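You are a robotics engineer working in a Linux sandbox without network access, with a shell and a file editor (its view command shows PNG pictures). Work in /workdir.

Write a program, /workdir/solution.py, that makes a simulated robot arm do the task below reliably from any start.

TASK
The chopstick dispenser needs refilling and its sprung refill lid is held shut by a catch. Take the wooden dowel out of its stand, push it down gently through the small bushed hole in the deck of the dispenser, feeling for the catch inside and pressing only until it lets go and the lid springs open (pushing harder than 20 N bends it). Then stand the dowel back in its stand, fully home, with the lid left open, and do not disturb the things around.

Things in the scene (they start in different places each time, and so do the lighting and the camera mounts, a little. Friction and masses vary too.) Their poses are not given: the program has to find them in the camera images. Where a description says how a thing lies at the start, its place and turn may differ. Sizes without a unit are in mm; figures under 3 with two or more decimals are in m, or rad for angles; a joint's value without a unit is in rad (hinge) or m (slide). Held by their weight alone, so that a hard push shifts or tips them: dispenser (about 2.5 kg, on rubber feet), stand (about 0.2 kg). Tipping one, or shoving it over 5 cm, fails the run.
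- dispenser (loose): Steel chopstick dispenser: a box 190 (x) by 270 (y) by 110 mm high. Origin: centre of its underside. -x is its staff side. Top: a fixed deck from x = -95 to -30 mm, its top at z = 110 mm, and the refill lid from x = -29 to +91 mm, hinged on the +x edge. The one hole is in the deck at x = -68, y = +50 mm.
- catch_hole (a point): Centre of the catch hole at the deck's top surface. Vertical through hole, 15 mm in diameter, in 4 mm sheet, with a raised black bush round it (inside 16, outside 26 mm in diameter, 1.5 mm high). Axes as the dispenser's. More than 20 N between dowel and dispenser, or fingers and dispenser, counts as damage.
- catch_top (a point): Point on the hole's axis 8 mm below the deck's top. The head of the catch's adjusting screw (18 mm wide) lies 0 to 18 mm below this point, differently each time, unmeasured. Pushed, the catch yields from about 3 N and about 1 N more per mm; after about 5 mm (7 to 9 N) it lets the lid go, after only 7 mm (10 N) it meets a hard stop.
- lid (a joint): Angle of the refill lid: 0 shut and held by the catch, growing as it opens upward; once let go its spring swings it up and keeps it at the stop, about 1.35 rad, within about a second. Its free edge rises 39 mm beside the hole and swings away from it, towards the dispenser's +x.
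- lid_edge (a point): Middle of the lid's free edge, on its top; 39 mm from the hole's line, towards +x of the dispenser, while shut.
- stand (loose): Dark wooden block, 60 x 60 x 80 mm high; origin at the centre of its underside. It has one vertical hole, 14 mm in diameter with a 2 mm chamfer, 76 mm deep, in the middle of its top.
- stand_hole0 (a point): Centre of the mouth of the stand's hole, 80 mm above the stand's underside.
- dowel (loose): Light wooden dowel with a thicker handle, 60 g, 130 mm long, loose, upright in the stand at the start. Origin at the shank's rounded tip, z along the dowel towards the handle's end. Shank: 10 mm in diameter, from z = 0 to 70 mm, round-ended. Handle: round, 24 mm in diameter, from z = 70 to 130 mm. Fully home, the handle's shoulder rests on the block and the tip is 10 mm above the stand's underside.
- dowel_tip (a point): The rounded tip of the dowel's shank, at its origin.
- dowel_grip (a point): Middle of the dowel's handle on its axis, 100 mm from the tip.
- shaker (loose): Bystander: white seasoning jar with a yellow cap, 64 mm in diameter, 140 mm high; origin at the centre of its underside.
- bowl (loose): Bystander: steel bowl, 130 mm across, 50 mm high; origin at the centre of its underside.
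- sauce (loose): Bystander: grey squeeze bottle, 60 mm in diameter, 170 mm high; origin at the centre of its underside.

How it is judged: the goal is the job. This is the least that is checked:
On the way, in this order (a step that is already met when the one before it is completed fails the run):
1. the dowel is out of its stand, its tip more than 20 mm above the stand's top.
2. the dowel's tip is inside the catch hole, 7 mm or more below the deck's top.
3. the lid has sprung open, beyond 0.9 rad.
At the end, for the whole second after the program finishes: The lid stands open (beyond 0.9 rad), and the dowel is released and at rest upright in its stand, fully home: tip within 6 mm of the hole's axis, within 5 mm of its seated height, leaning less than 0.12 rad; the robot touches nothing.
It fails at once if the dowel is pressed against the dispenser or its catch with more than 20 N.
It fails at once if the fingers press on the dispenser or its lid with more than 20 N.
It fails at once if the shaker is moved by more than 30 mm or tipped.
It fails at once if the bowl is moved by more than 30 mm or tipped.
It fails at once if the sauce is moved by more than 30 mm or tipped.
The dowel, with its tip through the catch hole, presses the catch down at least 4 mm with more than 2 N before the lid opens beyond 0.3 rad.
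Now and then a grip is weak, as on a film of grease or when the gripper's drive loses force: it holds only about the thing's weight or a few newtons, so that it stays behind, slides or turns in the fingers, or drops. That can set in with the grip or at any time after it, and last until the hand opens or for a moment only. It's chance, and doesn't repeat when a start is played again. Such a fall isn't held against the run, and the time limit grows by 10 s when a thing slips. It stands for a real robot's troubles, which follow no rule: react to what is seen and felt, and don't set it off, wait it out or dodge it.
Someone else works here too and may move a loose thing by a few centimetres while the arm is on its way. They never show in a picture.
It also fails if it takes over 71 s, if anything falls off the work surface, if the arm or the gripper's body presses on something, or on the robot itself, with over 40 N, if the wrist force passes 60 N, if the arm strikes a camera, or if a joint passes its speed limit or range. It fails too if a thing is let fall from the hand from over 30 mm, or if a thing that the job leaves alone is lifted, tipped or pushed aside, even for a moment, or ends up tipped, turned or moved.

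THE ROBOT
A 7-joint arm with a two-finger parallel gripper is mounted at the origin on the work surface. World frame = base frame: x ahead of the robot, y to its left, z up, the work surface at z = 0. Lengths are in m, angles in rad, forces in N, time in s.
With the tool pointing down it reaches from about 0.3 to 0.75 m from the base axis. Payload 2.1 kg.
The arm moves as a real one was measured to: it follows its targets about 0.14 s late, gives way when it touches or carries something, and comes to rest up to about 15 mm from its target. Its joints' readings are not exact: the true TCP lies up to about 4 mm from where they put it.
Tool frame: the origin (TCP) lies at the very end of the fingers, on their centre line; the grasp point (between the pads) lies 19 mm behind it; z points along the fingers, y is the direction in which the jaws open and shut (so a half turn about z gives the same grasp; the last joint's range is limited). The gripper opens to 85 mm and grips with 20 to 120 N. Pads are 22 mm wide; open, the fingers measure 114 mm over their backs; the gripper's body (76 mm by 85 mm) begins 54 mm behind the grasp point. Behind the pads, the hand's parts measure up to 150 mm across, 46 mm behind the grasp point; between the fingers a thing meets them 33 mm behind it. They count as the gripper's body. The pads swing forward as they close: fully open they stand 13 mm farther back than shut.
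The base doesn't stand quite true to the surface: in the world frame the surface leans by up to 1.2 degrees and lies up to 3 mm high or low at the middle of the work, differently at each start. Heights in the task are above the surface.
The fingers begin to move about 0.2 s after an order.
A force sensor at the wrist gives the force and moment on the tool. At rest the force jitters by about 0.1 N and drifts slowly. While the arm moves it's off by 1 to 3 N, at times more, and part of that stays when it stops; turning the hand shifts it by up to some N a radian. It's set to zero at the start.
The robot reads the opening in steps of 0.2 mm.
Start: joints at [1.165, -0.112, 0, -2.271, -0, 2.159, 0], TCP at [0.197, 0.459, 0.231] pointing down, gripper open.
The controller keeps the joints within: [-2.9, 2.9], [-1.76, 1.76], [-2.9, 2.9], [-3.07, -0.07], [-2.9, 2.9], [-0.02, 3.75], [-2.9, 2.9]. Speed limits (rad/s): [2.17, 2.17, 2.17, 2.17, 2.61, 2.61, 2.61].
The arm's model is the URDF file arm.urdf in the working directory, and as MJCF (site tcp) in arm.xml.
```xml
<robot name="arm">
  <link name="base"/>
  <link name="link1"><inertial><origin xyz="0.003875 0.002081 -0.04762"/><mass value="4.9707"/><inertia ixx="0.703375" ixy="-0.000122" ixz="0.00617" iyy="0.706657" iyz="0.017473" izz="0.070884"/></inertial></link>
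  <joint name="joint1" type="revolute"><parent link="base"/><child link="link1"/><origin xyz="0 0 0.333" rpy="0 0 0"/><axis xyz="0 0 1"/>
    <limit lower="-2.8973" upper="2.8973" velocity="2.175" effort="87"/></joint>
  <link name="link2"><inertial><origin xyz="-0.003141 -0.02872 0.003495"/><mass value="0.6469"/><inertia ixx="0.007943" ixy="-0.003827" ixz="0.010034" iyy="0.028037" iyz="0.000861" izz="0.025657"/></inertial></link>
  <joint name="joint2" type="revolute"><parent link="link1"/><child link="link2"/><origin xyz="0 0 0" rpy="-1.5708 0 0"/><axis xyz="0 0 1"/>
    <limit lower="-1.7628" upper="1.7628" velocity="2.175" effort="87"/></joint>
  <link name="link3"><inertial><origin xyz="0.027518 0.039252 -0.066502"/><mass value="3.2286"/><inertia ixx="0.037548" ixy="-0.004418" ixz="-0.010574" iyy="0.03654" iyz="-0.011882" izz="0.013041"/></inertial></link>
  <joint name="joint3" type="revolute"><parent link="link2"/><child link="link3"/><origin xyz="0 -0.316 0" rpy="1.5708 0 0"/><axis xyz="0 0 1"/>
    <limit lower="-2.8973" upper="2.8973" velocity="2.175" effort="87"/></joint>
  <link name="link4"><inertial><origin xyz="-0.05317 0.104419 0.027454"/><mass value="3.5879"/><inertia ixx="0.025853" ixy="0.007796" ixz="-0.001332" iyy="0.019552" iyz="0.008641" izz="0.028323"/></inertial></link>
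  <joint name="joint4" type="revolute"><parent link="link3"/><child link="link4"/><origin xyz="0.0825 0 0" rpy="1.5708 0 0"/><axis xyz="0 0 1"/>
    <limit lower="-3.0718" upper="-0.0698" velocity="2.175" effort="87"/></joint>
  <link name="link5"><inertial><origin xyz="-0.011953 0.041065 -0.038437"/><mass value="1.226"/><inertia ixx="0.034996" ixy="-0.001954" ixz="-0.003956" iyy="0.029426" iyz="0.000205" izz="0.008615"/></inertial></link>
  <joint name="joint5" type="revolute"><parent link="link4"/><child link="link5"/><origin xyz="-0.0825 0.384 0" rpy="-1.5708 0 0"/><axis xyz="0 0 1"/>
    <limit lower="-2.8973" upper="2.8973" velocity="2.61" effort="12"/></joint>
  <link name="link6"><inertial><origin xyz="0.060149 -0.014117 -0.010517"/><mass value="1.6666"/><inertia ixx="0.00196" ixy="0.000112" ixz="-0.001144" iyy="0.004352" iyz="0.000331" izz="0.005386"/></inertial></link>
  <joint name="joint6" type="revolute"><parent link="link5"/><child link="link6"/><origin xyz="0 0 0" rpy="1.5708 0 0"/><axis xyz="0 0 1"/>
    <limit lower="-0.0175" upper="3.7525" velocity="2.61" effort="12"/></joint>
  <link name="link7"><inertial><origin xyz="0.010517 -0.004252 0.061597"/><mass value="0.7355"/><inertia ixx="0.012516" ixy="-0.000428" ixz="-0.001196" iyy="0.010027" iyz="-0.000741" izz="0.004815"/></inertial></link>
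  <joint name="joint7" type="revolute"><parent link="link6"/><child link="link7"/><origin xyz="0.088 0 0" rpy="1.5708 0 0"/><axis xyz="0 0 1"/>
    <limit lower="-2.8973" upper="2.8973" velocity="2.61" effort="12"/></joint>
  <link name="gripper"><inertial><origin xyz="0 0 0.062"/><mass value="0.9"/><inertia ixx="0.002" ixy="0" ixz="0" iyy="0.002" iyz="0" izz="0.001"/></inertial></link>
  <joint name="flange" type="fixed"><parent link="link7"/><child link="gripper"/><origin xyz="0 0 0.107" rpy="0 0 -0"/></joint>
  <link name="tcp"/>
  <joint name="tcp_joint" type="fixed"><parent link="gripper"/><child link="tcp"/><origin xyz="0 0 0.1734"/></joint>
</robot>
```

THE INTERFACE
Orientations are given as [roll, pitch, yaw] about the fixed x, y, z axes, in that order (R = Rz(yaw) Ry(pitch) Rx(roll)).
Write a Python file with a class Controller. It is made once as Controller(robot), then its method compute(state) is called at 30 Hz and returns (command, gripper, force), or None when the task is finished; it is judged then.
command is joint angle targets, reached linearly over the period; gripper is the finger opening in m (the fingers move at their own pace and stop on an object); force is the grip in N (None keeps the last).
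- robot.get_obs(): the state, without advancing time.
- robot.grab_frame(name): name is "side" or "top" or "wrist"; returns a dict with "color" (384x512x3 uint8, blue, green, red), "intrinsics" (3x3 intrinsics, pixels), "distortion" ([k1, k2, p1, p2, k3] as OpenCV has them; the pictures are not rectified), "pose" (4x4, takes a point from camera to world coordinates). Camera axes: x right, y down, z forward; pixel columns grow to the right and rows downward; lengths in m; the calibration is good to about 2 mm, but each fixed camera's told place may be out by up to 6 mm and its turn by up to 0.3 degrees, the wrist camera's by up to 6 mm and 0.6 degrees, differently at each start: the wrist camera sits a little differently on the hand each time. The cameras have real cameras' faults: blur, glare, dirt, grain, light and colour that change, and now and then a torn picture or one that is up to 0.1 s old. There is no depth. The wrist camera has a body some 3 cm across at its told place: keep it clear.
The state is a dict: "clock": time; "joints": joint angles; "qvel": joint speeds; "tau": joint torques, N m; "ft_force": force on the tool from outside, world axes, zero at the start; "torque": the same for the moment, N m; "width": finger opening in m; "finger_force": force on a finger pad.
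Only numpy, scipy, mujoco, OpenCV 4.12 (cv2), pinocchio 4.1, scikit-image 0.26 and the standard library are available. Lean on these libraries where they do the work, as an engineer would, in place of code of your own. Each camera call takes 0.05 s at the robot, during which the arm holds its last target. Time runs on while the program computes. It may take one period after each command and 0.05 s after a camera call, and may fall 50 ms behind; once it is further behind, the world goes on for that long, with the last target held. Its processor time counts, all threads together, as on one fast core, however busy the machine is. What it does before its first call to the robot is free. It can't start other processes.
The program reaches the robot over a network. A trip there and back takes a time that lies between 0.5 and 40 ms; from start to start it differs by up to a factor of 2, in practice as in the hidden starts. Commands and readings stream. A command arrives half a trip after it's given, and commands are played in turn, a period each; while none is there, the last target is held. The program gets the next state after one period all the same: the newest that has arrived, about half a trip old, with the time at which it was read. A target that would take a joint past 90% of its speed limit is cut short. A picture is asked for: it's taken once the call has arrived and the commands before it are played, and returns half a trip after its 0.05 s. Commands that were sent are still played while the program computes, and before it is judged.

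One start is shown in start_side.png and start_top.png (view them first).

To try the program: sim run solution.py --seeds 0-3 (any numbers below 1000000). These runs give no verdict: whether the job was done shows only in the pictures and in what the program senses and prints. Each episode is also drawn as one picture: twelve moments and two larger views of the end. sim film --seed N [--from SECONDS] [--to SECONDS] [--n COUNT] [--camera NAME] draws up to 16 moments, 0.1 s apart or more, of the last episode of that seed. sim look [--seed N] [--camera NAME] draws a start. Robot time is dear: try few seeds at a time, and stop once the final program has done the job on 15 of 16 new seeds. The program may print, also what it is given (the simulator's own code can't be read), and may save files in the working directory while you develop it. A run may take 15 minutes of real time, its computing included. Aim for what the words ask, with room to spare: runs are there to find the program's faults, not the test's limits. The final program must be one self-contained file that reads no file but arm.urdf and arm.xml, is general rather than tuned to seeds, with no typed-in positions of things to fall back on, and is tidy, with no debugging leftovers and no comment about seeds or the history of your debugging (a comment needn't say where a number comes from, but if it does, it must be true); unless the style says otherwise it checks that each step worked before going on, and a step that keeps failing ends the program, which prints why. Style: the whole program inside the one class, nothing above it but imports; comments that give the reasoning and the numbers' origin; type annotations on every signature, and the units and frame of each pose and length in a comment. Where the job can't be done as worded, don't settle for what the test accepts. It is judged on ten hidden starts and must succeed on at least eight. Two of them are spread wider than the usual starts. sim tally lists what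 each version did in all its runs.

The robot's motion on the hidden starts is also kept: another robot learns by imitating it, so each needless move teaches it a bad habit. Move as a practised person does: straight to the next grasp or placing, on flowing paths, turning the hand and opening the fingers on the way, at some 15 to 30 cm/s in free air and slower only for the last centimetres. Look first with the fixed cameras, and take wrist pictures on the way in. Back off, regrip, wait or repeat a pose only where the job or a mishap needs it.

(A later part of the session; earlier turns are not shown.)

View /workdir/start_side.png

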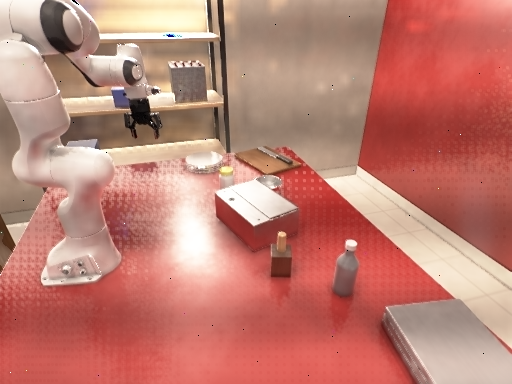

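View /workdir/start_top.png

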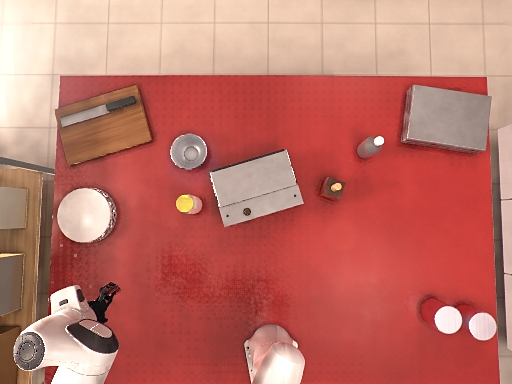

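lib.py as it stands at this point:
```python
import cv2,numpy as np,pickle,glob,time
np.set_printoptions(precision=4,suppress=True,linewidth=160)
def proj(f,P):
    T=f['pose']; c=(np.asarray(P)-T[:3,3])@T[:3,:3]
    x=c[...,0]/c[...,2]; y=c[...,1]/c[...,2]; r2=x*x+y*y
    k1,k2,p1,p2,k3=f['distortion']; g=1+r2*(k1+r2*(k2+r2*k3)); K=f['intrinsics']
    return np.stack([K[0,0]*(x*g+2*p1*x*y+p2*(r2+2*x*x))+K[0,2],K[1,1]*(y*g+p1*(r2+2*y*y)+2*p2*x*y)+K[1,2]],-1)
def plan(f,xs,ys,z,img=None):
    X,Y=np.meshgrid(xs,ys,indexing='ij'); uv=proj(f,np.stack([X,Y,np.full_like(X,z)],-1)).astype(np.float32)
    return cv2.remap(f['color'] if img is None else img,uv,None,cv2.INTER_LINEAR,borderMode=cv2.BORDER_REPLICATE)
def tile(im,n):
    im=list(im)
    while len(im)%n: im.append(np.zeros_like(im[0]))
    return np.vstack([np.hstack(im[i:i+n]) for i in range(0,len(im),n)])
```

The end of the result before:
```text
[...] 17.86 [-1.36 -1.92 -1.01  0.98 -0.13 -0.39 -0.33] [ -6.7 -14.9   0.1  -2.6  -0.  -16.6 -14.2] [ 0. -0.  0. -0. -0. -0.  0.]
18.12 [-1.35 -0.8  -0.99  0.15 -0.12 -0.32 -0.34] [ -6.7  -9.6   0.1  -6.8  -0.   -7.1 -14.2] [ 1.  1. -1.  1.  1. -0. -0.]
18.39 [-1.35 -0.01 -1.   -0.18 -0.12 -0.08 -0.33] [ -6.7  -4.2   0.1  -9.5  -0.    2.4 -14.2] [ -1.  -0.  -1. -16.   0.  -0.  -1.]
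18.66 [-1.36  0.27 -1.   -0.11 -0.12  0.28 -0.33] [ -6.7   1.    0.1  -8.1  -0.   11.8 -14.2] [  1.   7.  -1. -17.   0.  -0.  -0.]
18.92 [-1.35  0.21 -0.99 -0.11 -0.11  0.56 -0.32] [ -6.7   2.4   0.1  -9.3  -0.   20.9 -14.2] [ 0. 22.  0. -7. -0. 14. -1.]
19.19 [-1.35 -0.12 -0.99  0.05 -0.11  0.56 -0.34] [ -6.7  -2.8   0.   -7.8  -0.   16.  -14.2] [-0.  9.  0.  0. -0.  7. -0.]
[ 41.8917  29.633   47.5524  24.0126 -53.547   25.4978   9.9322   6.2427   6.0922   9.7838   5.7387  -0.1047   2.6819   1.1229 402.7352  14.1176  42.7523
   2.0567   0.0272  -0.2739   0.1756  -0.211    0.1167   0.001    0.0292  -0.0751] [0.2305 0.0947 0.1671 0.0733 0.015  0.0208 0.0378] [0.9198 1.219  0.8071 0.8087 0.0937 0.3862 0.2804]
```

```bash
cd /workdir; cat > sur.py <<'E'
"""Surrogate of the arm, fitted to the probe log, for tuning offline."""
import numpy as np, mujoco
KQ=np.array([40,30,50,25,35,25,10.]); KD=np.array([4,6,5,5,3,2,1.]); KX=np.repeat([400,15.],3); XD=np.repeat([37,2.],3)
class Arm:
    def __init__(s,q,fr,bias,visc=np.zeros(7)):
        s.m=mujoco.MjModel.from_xml_path('arm.xml'); s.m.opt.timestep=1/480; s.m.dof_frictionloss[:]=fr; s.m.dof_damping[:]=visc
        s.m.dof_solref[:]=[0.005,1]; s.m.dof_solimp[:,:2]=[0.999,0.9999]
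        s.d=mujoco.MjData(s.m); s.d.qpos[:]=q; s.b=bias; s.J=np.zeros((6,7)); s.F=np.zeros(3); mujoco.mj_forward(s.m,s.d)
    def step(s,c):
        d=s.d; mujoco.mj_step1(s.m,d); J=s.J; mujoco.mj_jac(s.m,d,J[:3],J[3:],d.xpos[-1],s.m.nbody-1); e=c-d.qpos
        t=KQ*e-KD*d.qvel+J.T@(KX*(J@e)-XD*(J@d.qvel))+d.qfrc_bias-s.b
        if s.F.any():
            mujoco.mj_jacSite(s.m,d,J[:3],J[3:],0); t=t+J[:3].T@s.F
        d.qfrc_applied[:]=t; mujoco.mj_step2(s.m,d)
if __name__=='__main__':
    import pickle
    from scipy.optimize import least_squares
    np.set_printoptions(precision=3,suppress=True,linewidth=150)
    L,F=pickle.load(open('d/p1.pkl','rb'))
    t=np.array([l['clock'] for l in L]); q=np.array([l['joints'] for l in L]); c=np.array([l['cmd'] for l in L])
    tk=np.ravel(np.c_[t,t+1/30]); ck=np.stack([np.vstack([c[:1],c[:-1]]),c],1).reshape(-1,7); tk=np.maximum.accumulate(tk)+np.arange(len(tk))*1e-9
    T=np.arange(0,t[-1],1/480)
    def res(x):
        a=Arm(q[0],abs(x[:7]),x[7:14],abs(x[14:21])); C=np.stack([np.interp(T-x[21],tk,ck[:,j]) for j in range(7)],1); Q=[]
        for cc in C: Q.append(a.d.qpos.copy()); a.step(cc)
        Q=np.array(Q); return 1e3*(np.stack([np.interp(t,T,Q[:,j]) for j in range(7)],1)-q).ravel()
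    r=least_squares(res,np.r_[.85,1.5,.8,.85,.5,.5,.3,-.3,-1.2,-.2,.7,.01,.05,.05,np.ones(7)*.3,.025],diff_step=2e-2,max_nfev=15,loss='soft_l1')
    print(r.x[:21].reshape(3,7),r.x[21],res(r.x).reshape(-1,7).std(0))
E
time python sur.py
cat > t5.py <<'E'
from lib import *
D=[pickle.load(open(f,'rb')) for f in sorted(glob.glob('d/s*.pkl'))]
cv2.imwrite('m.png',tile([cv2.resize(np.hstack([d['wrist']['color'][230:350,120:220],d['wrist']['color'][230:350,370:470]]),None,fx=2.5,fy=2.5,interpolation=cv2.INTER_CUBIC) for d in D],4))
E
python t5.py
```

View /workdir/m.png

```text
[[ 0.866  1.464  0.703  0.862  0.5    0.491  0.409]
 [-0.246 -1.486 -0.19   0.627 -0.035  0.028  0.09 ]
 [ 1.402  0.061  0.064  0.937  0.3    0.357  0.131]] 0.037105964195841244 [1.014 0.947 0.324 0.732 0.009 0.323 0.774]

real	0m40.412s
user	0m44.391s
sys	0m0.079s
```

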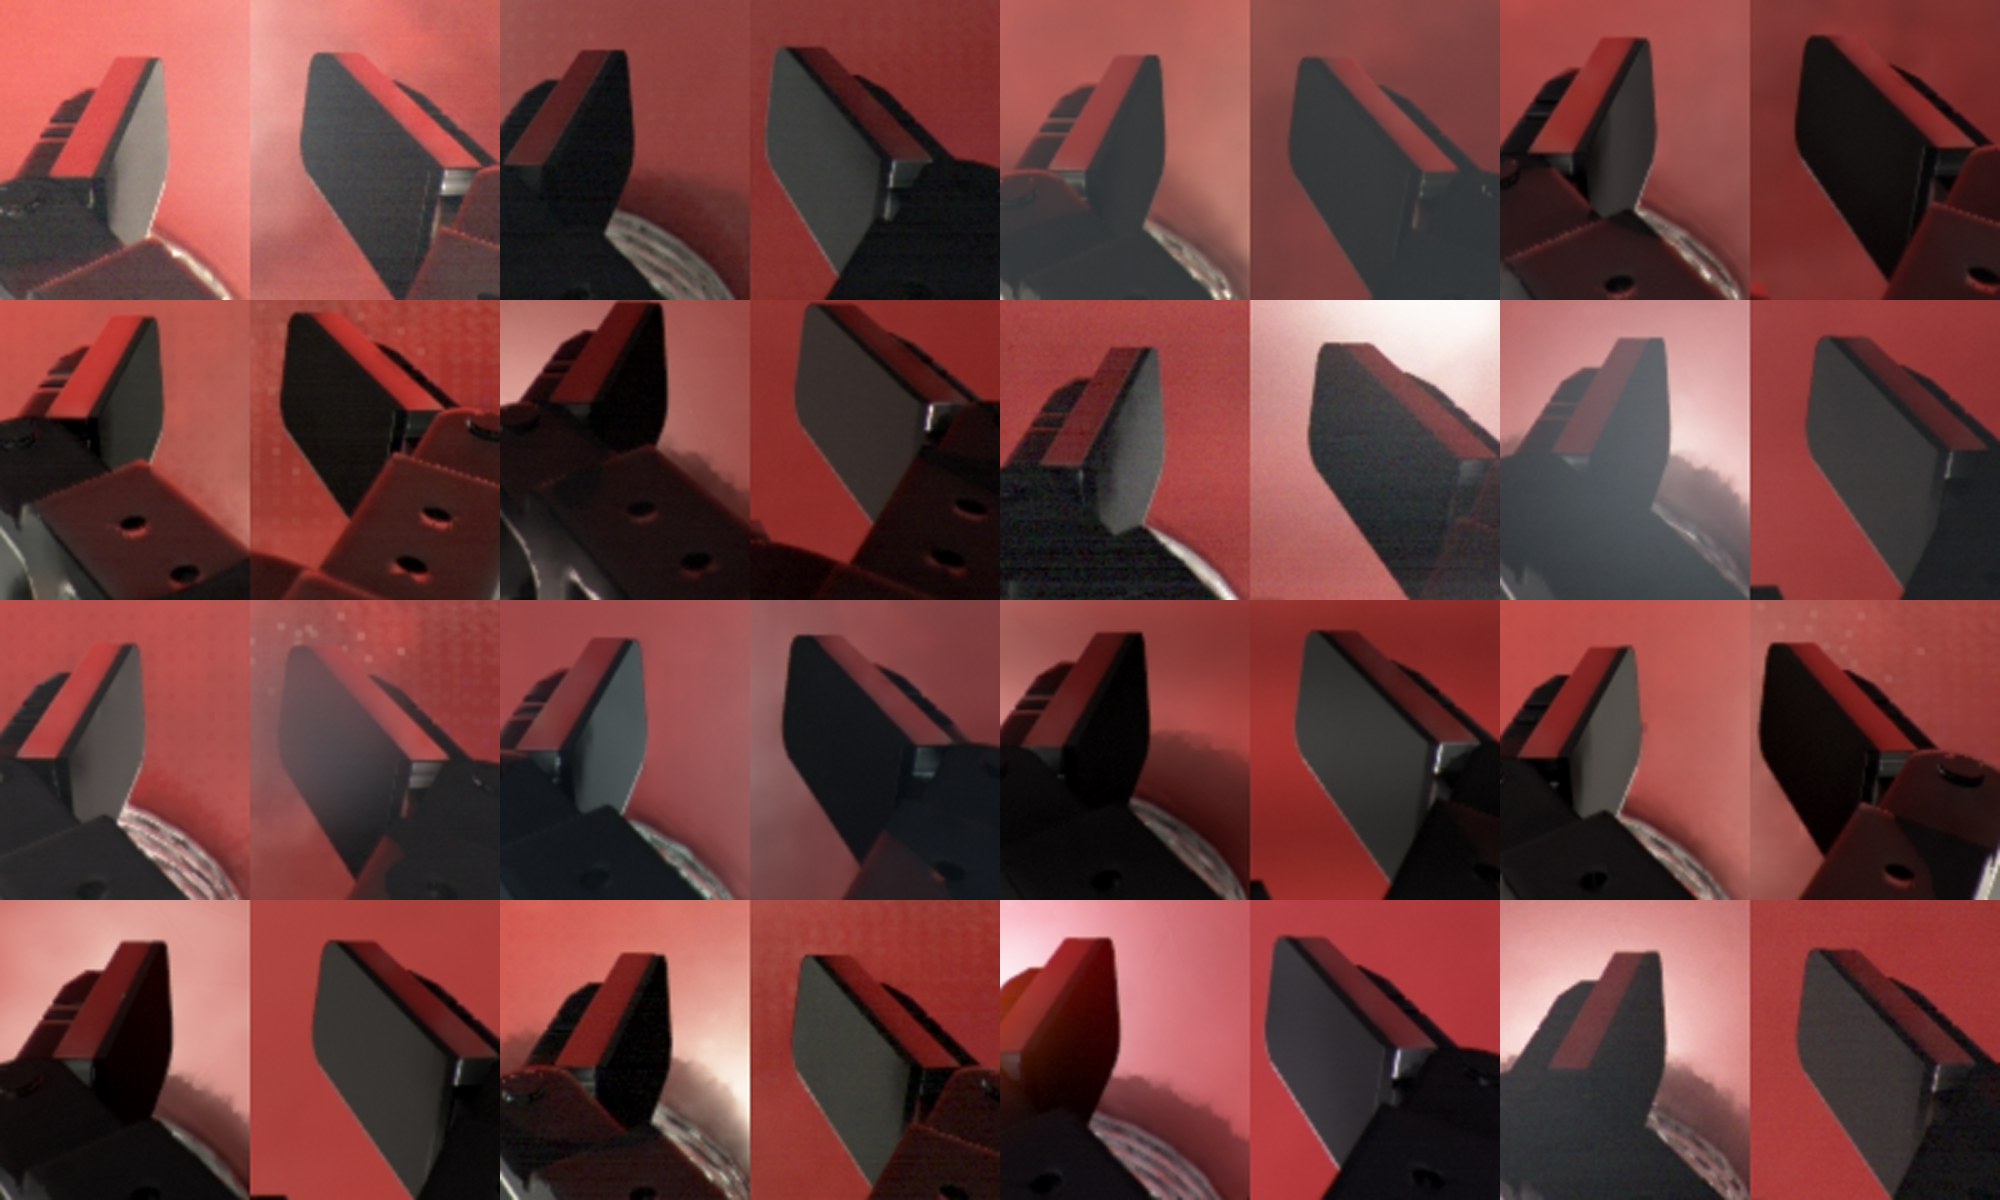

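```bash
cd /workdir; cat > t6.py <<'E'
import numpy as np, mujoco, itertools
from sur import *
from scipy.spatial.transform import Rotation as Ro
np.set_printoptions(precision=2,suppress=True,linewidth=150)
m=mujoco.MjModel.from_xml_path('arm.xml'); d=mujoco.MjData(m)
FR=np.array([.87,1.46,.7,.86,.5,.49,.41]); BI=np.array([-.25,-1.49,-.19,.63,-.03,.03,.09]); VI=np.array([1.4,.06,.06,.94,.3,.36,.13])
def fk(q):
    d.qpos[:]=q; mujoco.mj_kinematics(m,d); mujoco.mj_comPos(m,d); J=np.zeros((6,7)); mujoco.mj_jacSite(m,d,J[:3],J[3:],0)
    return d.site_xpos[0].copy(), d.site_xmat[0].reshape(3,3).copy(), J
def ik(p,q):
    R=Ro.from_euler('xyz',[np.pi,0,p[3]]).as_matrix(); q=q.copy()
    for _ in range(2):
        pp,RR,J=fk(q); q+=np.linalg.solve(np.vstack([J,[0,0,1,0,0,0,0]]),np.r_[p[:3]-pp,Ro.from_matrix(R@RR.T).as_rotvec(),-q[2]])
    return q
q0=np.array([1.165,-.112,0,-2.271,0,2.159,0])
W=[([.197,.459,.231,1.165],0),([.45,-.3,.21,0],3),([.45,-.3,.16,0],.5),([.452,-.302,.095,0],.8),([.452,-.302,.095,0],1),([.452,-.302,.27,0],.8),([.52,.05,.27,0],1.4),([.52,.05,.205,0],.6),([.522,.048,.2,0],.4),([.522,.048,.17,0],1.5),([.522,.048,.17,0],1)]
tw=np.cumsum([w[1] for w in W]); pw=np.array([w[0] for w in W]); lag=np.linspace(0,.5,21); win=np.hanning(21); win/=win.sum()
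def ref(t): return win@np.stack([np.interp(t-lag,tw,pw[:,j]) for j in range(4)],1)
def run(kp,ki,lam,v0,ff,seed,LAG=.06,verbose=False):
    r=np.random.default_rng(seed); a=Arm(q0,FR*r.uniform(.7,1.3,7),BI+r.normal(0,.25,7)*FR,VI); delay=r.uniform(.02,.06)
    t=0; T=[0];C=[q0]; qr=q0.copy(); vr=np.zeros(7); I=np.zeros(7); H=[(0,q0)]; out=[]; k=0; tp=-1/30; ts=0; M=np.zeros((7,7)); cs=[]
    while t<tw[-1]:
        dt=t-tp; tp=t; q=a.d.qpos+r.normal(0,5e-5,7)
        qn=ik(ref(t),qr); v=(qn-qr)/dt; acc=(v-vr)/dt; qr=qn; vr=v; H.append((t+1e-6,qr))
        hh=H[-6:]; e=np.array([np.interp(t-LAG,[h[0] for h in hh],[h[1][j] for h in hh]) for j in range(7)])-q
        fk(qr); J=np.zeros((6,7)); mujoco.mj_jac(m,d,J[:3],J[3:],d.xpos[-1],m.nbody-1); mujoco.mj_crb(m,d) if not hasattr(mujoco,'mj_makeM') else mujoco.mj_makeM(m,d); Ma=np.zeros(7); mujoco.mj_mulM(m,d,Ma,acc)
        K=np.diag(KQ)+J.T@(KX[:,None]*J); Dm=np.diag(KD+VI)+J.T@(XD[:,None]*J)
        I=np.clip(I+ki*dt*(K@np.clip(e,-.004,.004)),-FR,FR)
        c=qr+kp*e+np.linalg.solve(K,Dm@v+Ma+BI+ff*FR*np.tanh((v+lam*e)/v0)+I)
        T+= [t+delay+1e-9,t+delay+1/30]; C+=[C[-1],c]; cs.append(c-qr)
        p,R,_=fk(q); out.append(np.r_[t,1e3*(p+R[:,2]*.08+[0,0,.08]-ref(t-LAG)[:3])])
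        k+=1; t+=1/30+(.067 if k%6==0 and (2.3<t<4 or 6.5<t<9.2) else 0)
        while ts<t-1e-6:
            a.step(np.array([np.interp(ts,T[-8:],[x[j] for x in C[-8:]]) for j in range(7)])); ts+=1/480
    o=np.array(out); lat=np.hypot(o[:,1],o[:,2]); tt=o[:,0]
    if verbose: print(o[::3])
    cs=np.array(cs)
    return lat.max(),lat[(tt>4.3)&(tt<5.3)].max(),lat[(tt>8.7)&(tt<9.2)].max(),lat[tt>9.2].max(),abs(o[tt>9.2,3]).max(),1e3*np.abs(np.diff(cs[tt>9.5],axis=0)).mean()
if __name__=='__main__':
    from multiprocessing import Pool
    P=[(kp,ki,lam,v0,ff) for kp in (.5,1.2) for ki in (2,5) for lam,v0 in ((2,.01),(5,.01),(4,.02),(8,.02)) for ff in (.7,.9)]
    with Pool(4) as p: R=np.array(p.starmap(run,[x+(s,) for x in P for s in range(6)])).reshape(len(P),6,-1)
    for x,r in zip(P,R): print(x,r.mean(0),r.max(0))
E
time OMP_NUM_THREADS=1 python t6.py
```

```text
(0.5, 2, 2, 0.01, 0.7) [8.39 1.13 2.01 1.16 0.79 0.23] [10.89  1.62  2.62  1.66  0.99  0.25]
(0.5, 2, 2, 0.01, 0.9) [7.91 1.35 1.77 0.89 0.72 0.28] [10.31  1.81  2.44  1.3   0.97  0.3 ]
(0.5, 2, 5, 0.01, 0.7) [8.87 1.03 1.97 0.98 0.82 0.33] [11.66  1.44  2.37  1.29  0.98  0.35]
(0.5, 2, 5, 0.01, 0.9) [8.49 1.37 1.26 0.74 0.8  0.41] [12.17  1.79  2.2   1.5   1.    0.46]
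(0.5, 2, 4, 0.02, 0.7) [8.41 1.08 2.25 1.23 0.89 0.23] [10.9   1.51  2.6   1.83  1.16  0.25]
(0.5, 2, 4, 0.02, 0.9) [8.23 1.37 1.91 1.24 0.91 0.29] [10.79  2.    2.38  1.69  1.06  0.32]
(0.5, 2, 8, 0.02, 0.7) [9.11 1.07 2.02 1.15 1.07 0.35] [11.78  1.54  2.35  1.71  1.21  0.47]
(0.5, 2, 8, 0.02, 0.9) [8.67 1.4  1.63 1.02 1.28 0.48] [12.17  1.75  2.3   1.6   1.6   0.59]
(0.5, 5, 2, 0.01, 0.7) [8.81 0.73 1.55 0.75 0.95 0.28] [10.9   0.94  1.89  1.4   1.51  0.34]
(0.5, 5, 2, 0.01, 0.9) [8.83 0.91 1.15 0.64 1.26 0.32] [11.91  1.21  2.2   1.22  1.65  0.36]
(0.5, 5, 5, 0.01, 0.7) [9.07 0.69 1.21 0.45 1.19 0.4 ] [12.    1.16  1.83  0.76  1.5   0.43]
(0.5, 5, 5, 0.01, 0.9) [8.3  0.87 1.44 0.47 1.41 0.49] [10.18  1.19  2.11  0.72  1.78  0.55]
(0.5, 5, 4, 0.02, 0.7) [9.02 0.73 1.58 0.76 1.   0.31] [12.34  0.98  2.34  1.25  1.27  0.32]
(0.5, 5, 4, 0.02, 0.9) [8.7  0.88 1.37 0.75 1.59 0.38] [11.5   1.29  2.17  1.22  2.25  0.43]
(0.5, 5, 8, 0.02, 0.7) [9.1  0.69 1.4  0.72 1.54 0.54] [12.27  1.15  1.78  0.91  1.91  0.65]
(0.5, 5, 8, 0.02, 0.9) [8.64 0.9  1.46 0.77 1.93 0.71] [11.08  1.2   2.12  1.13  2.49  0.84]
(1.2, 2, 2, 0.01, 0.7) [8.61 2.15 2.64 1.08 1.26 0.33] [12.14  3.69  5.53  2.59  1.74  0.38]
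(1.2, 2, 2, 0.01, 0.9) [8.12 2.66 3.07 1.6  1.23 0.41] [9.74 5.09 5.14 2.39 1.49 0.47]
(1.2, 2, 5, 0.01, 0.7) [8.05 2.59 2.85 1.42 1.2  0.51] [9.75 4.95 4.78 3.02 1.55 0.59]
(1.2, 2, 5, 0.01, 0.9) [8.4  3.9  5.4  3.87 1.22 1.08] [10.73  6.74  8.07  6.51  1.39  1.87]
(1.2, 2, 4, 0.02, 0.7) [8.84 2.02 3.23 1.63 1.65 0.43] [12.24  4.32  6.1   3.26  2.05  0.53]
(1.2, 2, 4, 0.02, 0.9) [8.19 2.68 3.13 1.61 1.73 0.55] [9.67 5.88 4.98 3.31 2.   0.66]
(1.2, 2, 8, 0.02, 0.7) [8.11 2.67 2.81 1.35 1.66 0.67] [9.77 5.15 5.11 3.33 1.84 0.77]
(1.2, 2, 8, 0.02, 0.9) [8.55 4.08 5.22 3.63 1.9  1.13] [10.9   6.92  8.33  6.77  2.26  1.95]
(1.2, 5, 2, 0.01, 0.7) [8.8  3.29 4.33 3.57 1.88 0.7 ] [11.04  4.91 10.68 10.76  2.64  1.41]
(1.2, 5, 2, 0.01, 0.9) [9.71 4.27 6.17 5.59 1.97 1.16] [13.82  6.17 12.28 11.25  2.46  2.31]
(1.2, 5, 5, 0.01, 0.7) [9.6  4.06 6.9  6.02 1.92 1.33] [13.05  6.09 12.66 13.05  2.81  2.62]
(1.2, 5, 5, 0.01, 0.9) [10.16  5.48  8.14  7.43  2.    2.38] [12.71  7.7  12.37 11.99  2.66  3.76]
(1.2, 5, 4, 0.02, 0.7) [8.43 3.39 4.19 2.9  2.14 0.68] [9.73 5.64 6.69 6.1  2.99 1.01]
(1.2, 5, 4, 0.02, 0.9) [9.66 4.4  6.94 5.9  2.34 1.24] [14.23  6.93 12.93 11.38  3.01  1.77]
(1.2, 5, 8, 0.02, 0.7) [9.76 4.11 6.94 6.23 2.35 1.47] [13.81  6.22 13.36 13.81  3.26  2.78]
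(1.2, 5, 8, 0.02, 0.9) [9.83 5.58 7.27 6.63 2.41 2.3 ] [13.81  7.88 13.28 11.54  3.04  3.62]

real	0m13.471s
user	0m51.096s
sys	0m0.106s
```

```bash
cd /workdir; cat > t6b.py <<'E'
from t6 import *
from multiprocessing import Pool
P=[(kp,ki,lam,v0,ff,lag) for kp in (0,.3) for ki in (3,5) for lam,v0 in ((3,.005),(5,.01)) for ff in (.8,) for lag in (.04,.06,.08)]
def f(x,s): return run(*x[:5],s,x[5])
with Pool(4) as p: R=np.array(p.starmap(f,[(x,s) for x in P for s in range(8)])).reshape(len(P),8,-1)
for x,r in zip(P,R): print(x,r.mean(0),r.max(0))
E
OMP_NUM_THREADS=1 python t6b.py
cat > t7.py <<'E'
from lib import *
from t6 import fk
np.set_printoptions(precision=4,suppress=True,linewidth=160)
L,F=pickle.load(open('d/p1.pkl','rb'))
for f in F:
    o=[]
    for k in 'ab':
        p,R,_=fk(f[k]['joints']); o.append(R.T@(f['pose'][:3,3]-p))
    print(o[0]*1e3,o[1]*1e3)
print(R.T@f['pose'][:3,:3])
D=[pickle.load(open(f,'rb')) for f in sorted(glob.glob('d/s*.pkl'))]
ims=[]
for d in D[:8]:
    p,R,_=fk(d['st']['joints']); im=cv2.resize(d['wrist']['color'],None,fx=2,fy=2,interpolation=cv2.INTER_CUBIC)
    for s in (-1,1):
        P=np.array([[-11,s*42.7,-50.5],[-11,s*42.7,-13],[11,s*42.7,-13],[11,s*42.7,-50.5]])*1e-3
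        cv2.polylines(im,[(proj(d['wrist'],P@R.T+p)*2+.5).round().astype(np.int32)],True,(0,255,0))
    ims.append(im[440:740,220:960])
cv2.imwrite('m.png',tile(ims,2))
E
python t7.py
```

View /workdir/m.png

```text
(0, 3, 3, 0.005, 0.8, 0.04) [13.41  1.8   1.02  0.41  0.9   0.46] [16.95  3.53  1.92  0.71  1.11  0.48]
(0, 3, 3, 0.005, 0.8, 0.06) [8.91 1.65 0.84 0.36 0.74 0.44] [11.76  4.49  1.4   0.53  0.9   0.48]
(0, 3, 3, 0.005, 0.8, 0.08) [6.49 1.41 0.77 0.32 0.81 0.42] [7.83 3.34 1.09 0.48 0.93 0.49]
(0, 3, 5, 0.01, 0.8, 0.04) [13.45  1.58  1.09  0.52  0.85  0.41] [16.97  3.56  1.6   0.98  0.99  0.44]
(0, 3, 5, 0.01, 0.8, 0.06) [8.9  1.64 1.04 0.42 0.79 0.38] [11.78  4.49  1.55  0.7   0.97  0.41]
(0, 3, 5, 0.01, 0.8, 0.08) [6.47 1.45 0.99 0.36 0.85 0.36] [7.73 3.35 1.17 0.52 0.98 0.41]
(0, 5, 3, 0.005, 0.8, 0.04) [13.62  2.52  0.99  0.8   1.79  0.6 ] [16.79  4.69  1.34  1.38  2.4   0.64]
(0, 5, 3, 0.005, 0.8, 0.06) [9.36 2.16 0.9  0.7  1.63 0.57] [11.62  4.63  1.74  1.09  2.48  0.69]
(0, 5, 3, 0.005, 0.8, 0.08) [6.3  1.03 0.8  0.71 1.57 0.52] [7.41 1.43 0.95 0.93 2.29 0.61]
(0, 5, 5, 0.01, 0.8, 0.04) [13.64  2.14  1.08  0.62  1.75  0.51] [16.72  4.66  1.36  1.1   2.28  0.57]
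(0, 5, 5, 0.01, 0.8, 0.06) [9.36 2.08 1.07 0.55 1.59 0.48] [11.65  4.6   1.61  0.92  2.38  0.59]
(0, 5, 5, 0.01, 0.8, 0.08) [6.31 1.03 0.94 0.53 1.55 0.42] [7.4  1.31 1.17 0.91 2.15 0.54]
(0.3, 3, 3, 0.005, 0.8, 0.04) [12.71  1.4   1.48  0.37  0.88  0.45] [15.96  2.44  1.93  0.52  1.02  0.5 ]
(0.3, 3, 3, 0.005, 0.8, 0.06) [8.63 1.19 1.31 0.33 0.83 0.44] [10.93  2.56  1.65  0.59  0.96  0.49]
(0.3, 3, 3, 0.005, 0.8, 0.08) [5.92 1.07 1.05 0.3  0.84 0.4 ] [7.04 1.49 1.42 0.47 1.06 0.45]
(0.3, 3, 5, 0.01, 0.8, 0.04) [13.01  1.29  1.69  0.46  0.98  0.4 ] [16.12  2.45  2.05  0.77  1.29  0.43]
(0.3, 3, 5, 0.01, 0.8, 0.06) [8.84 1.18 1.54 0.48 0.94 0.38] [10.95  2.55  1.86  0.9   1.12  0.42]
(0.3, 3, 5, 0.01, 0.8, 0.08) [6.   1.01 1.32 0.48 0.93 0.35] [7.01 1.5  1.77 1.   1.19 0.39]
(0.3, 5, 3, 0.005, 0.8, 0.04) [12.92  1.48  1.2   0.71  1.49  0.55] [17.58  2.25  1.55  1.05  1.8   0.6 ]
(0.3, 5, 3, 0.005, 0.8, 0.06) [9.08 0.97 1.12 0.68 1.34 0.49] [12.45  2.77  1.47  0.96  1.79  0.59]
(0.3, 5, 3, 0.005, 0.8, 0.08) [6.23 0.65 0.97 0.57 1.17 0.44] [8.27 0.91 1.43 0.84 1.68 0.55]
(0.3, 5, 5, 0.01, 0.8, 0.04) [13.48  1.41  1.42  0.6   1.59  0.44] [17.75  2.24  1.73  1.1   2.14  0.52]
(0.3, 5, 5, 0.01, 0.8, 0.06) [9.3  0.91 1.31 0.55 1.42 0.4 ] [12.61  2.7   1.63  0.89  1.86  0.45]
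(0.3, 5, 5, 0.01, 0.8, 0.08) [6.25 0.67 1.17 0.48 1.16 0.38] [8.27 0.91 1.63 0.67 1.69 0.45]
[ -65.8128   12.2446 -142.8762] [ -65.3287   10.505  -143.4762]
[ -66.8136   14.4245 -142.9585] [ -62.7595    5.0449 -142.927 ]
[ -67.2839   16.9617 -143.3092] [ -61.7123   -4.1945 -141.9446]
[ -65.5063   18.1207 -143.3063] [ -67.2759   -7.0283 -142.4096]
[ -63.7653   16.6982 -143.722 ] [ -71.4679    0.3174 -141.2968]
[ -62.966    14.2182 -143.055 ] [ -73.9724    5.5781 -142.8825]
[ -64.6312   12.4739 -143.0837] [ -68.599    10.5409 -142.7413]
[ -65.7143   11.9315 -142.9853] [ -65.7156   11.9312 -142.9874]
[ -65.6188   12.3275 -142.9914] [ -66.1074   10.3043 -142.9997]
[ -65.1525   15.0629 -142.8711] [ -67.3772    1.6367 -143.476 ]
[ -65.5948   17.0439 -142.8821] [ -65.8836   -3.8959 -143.2054]
[ -65.8362   16.6101 -142.653 ] [ -65.5334   -2.0505 -143.9819]
[ -65.4294   14.578  -142.7993] [ -66.526     4.4348 -143.5891]
[ -65.5682   12.2305 -142.973 ] [ -66.091    11.3469 -143.0228]
[ -65.7183   11.9364 -142.9885] [ -65.7155   11.9392 -142.9906]
[ -65.6592   11.9512 -142.5613] [ -66.1073   11.7932 -144.7236]
[ -65.6459   11.9677 -140.776 ] [ -65.8845   11.8897 -149.7005]
[ -65.7119   11.9427 -142.4885] [ -65.7263   11.9321 -143.9389]
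[ -65.7123   11.9272 -142.9989] [ -65.7153   11.9301 -142.9914]
[ -65.7135   11.9442 -142.9954] [ -65.7255   11.9276 -142.982 ]
[ -65.722    11.9366 -142.9883] [ -65.7128   11.9377 -143.0007]
[ -65.6737   11.9456 -142.9969] [ -65.6717   11.9493 -142.9988]
[ -65.7185   11.938  -142.9955] [ -65.7165   11.9371 -142.996 ]
[ -65.7126   11.9362 -142.9987] [ -65.7126   11.9377 -142.9912]
[ -65.716    11.9313 -142.9931] [ -65.7259   11.9481 -142.9962]
[[-0.0005  0.9658  0.2594]
 [-1.     -0.0003 -0.0007]
 [-0.0006 -0.2594  0.9658]]
```

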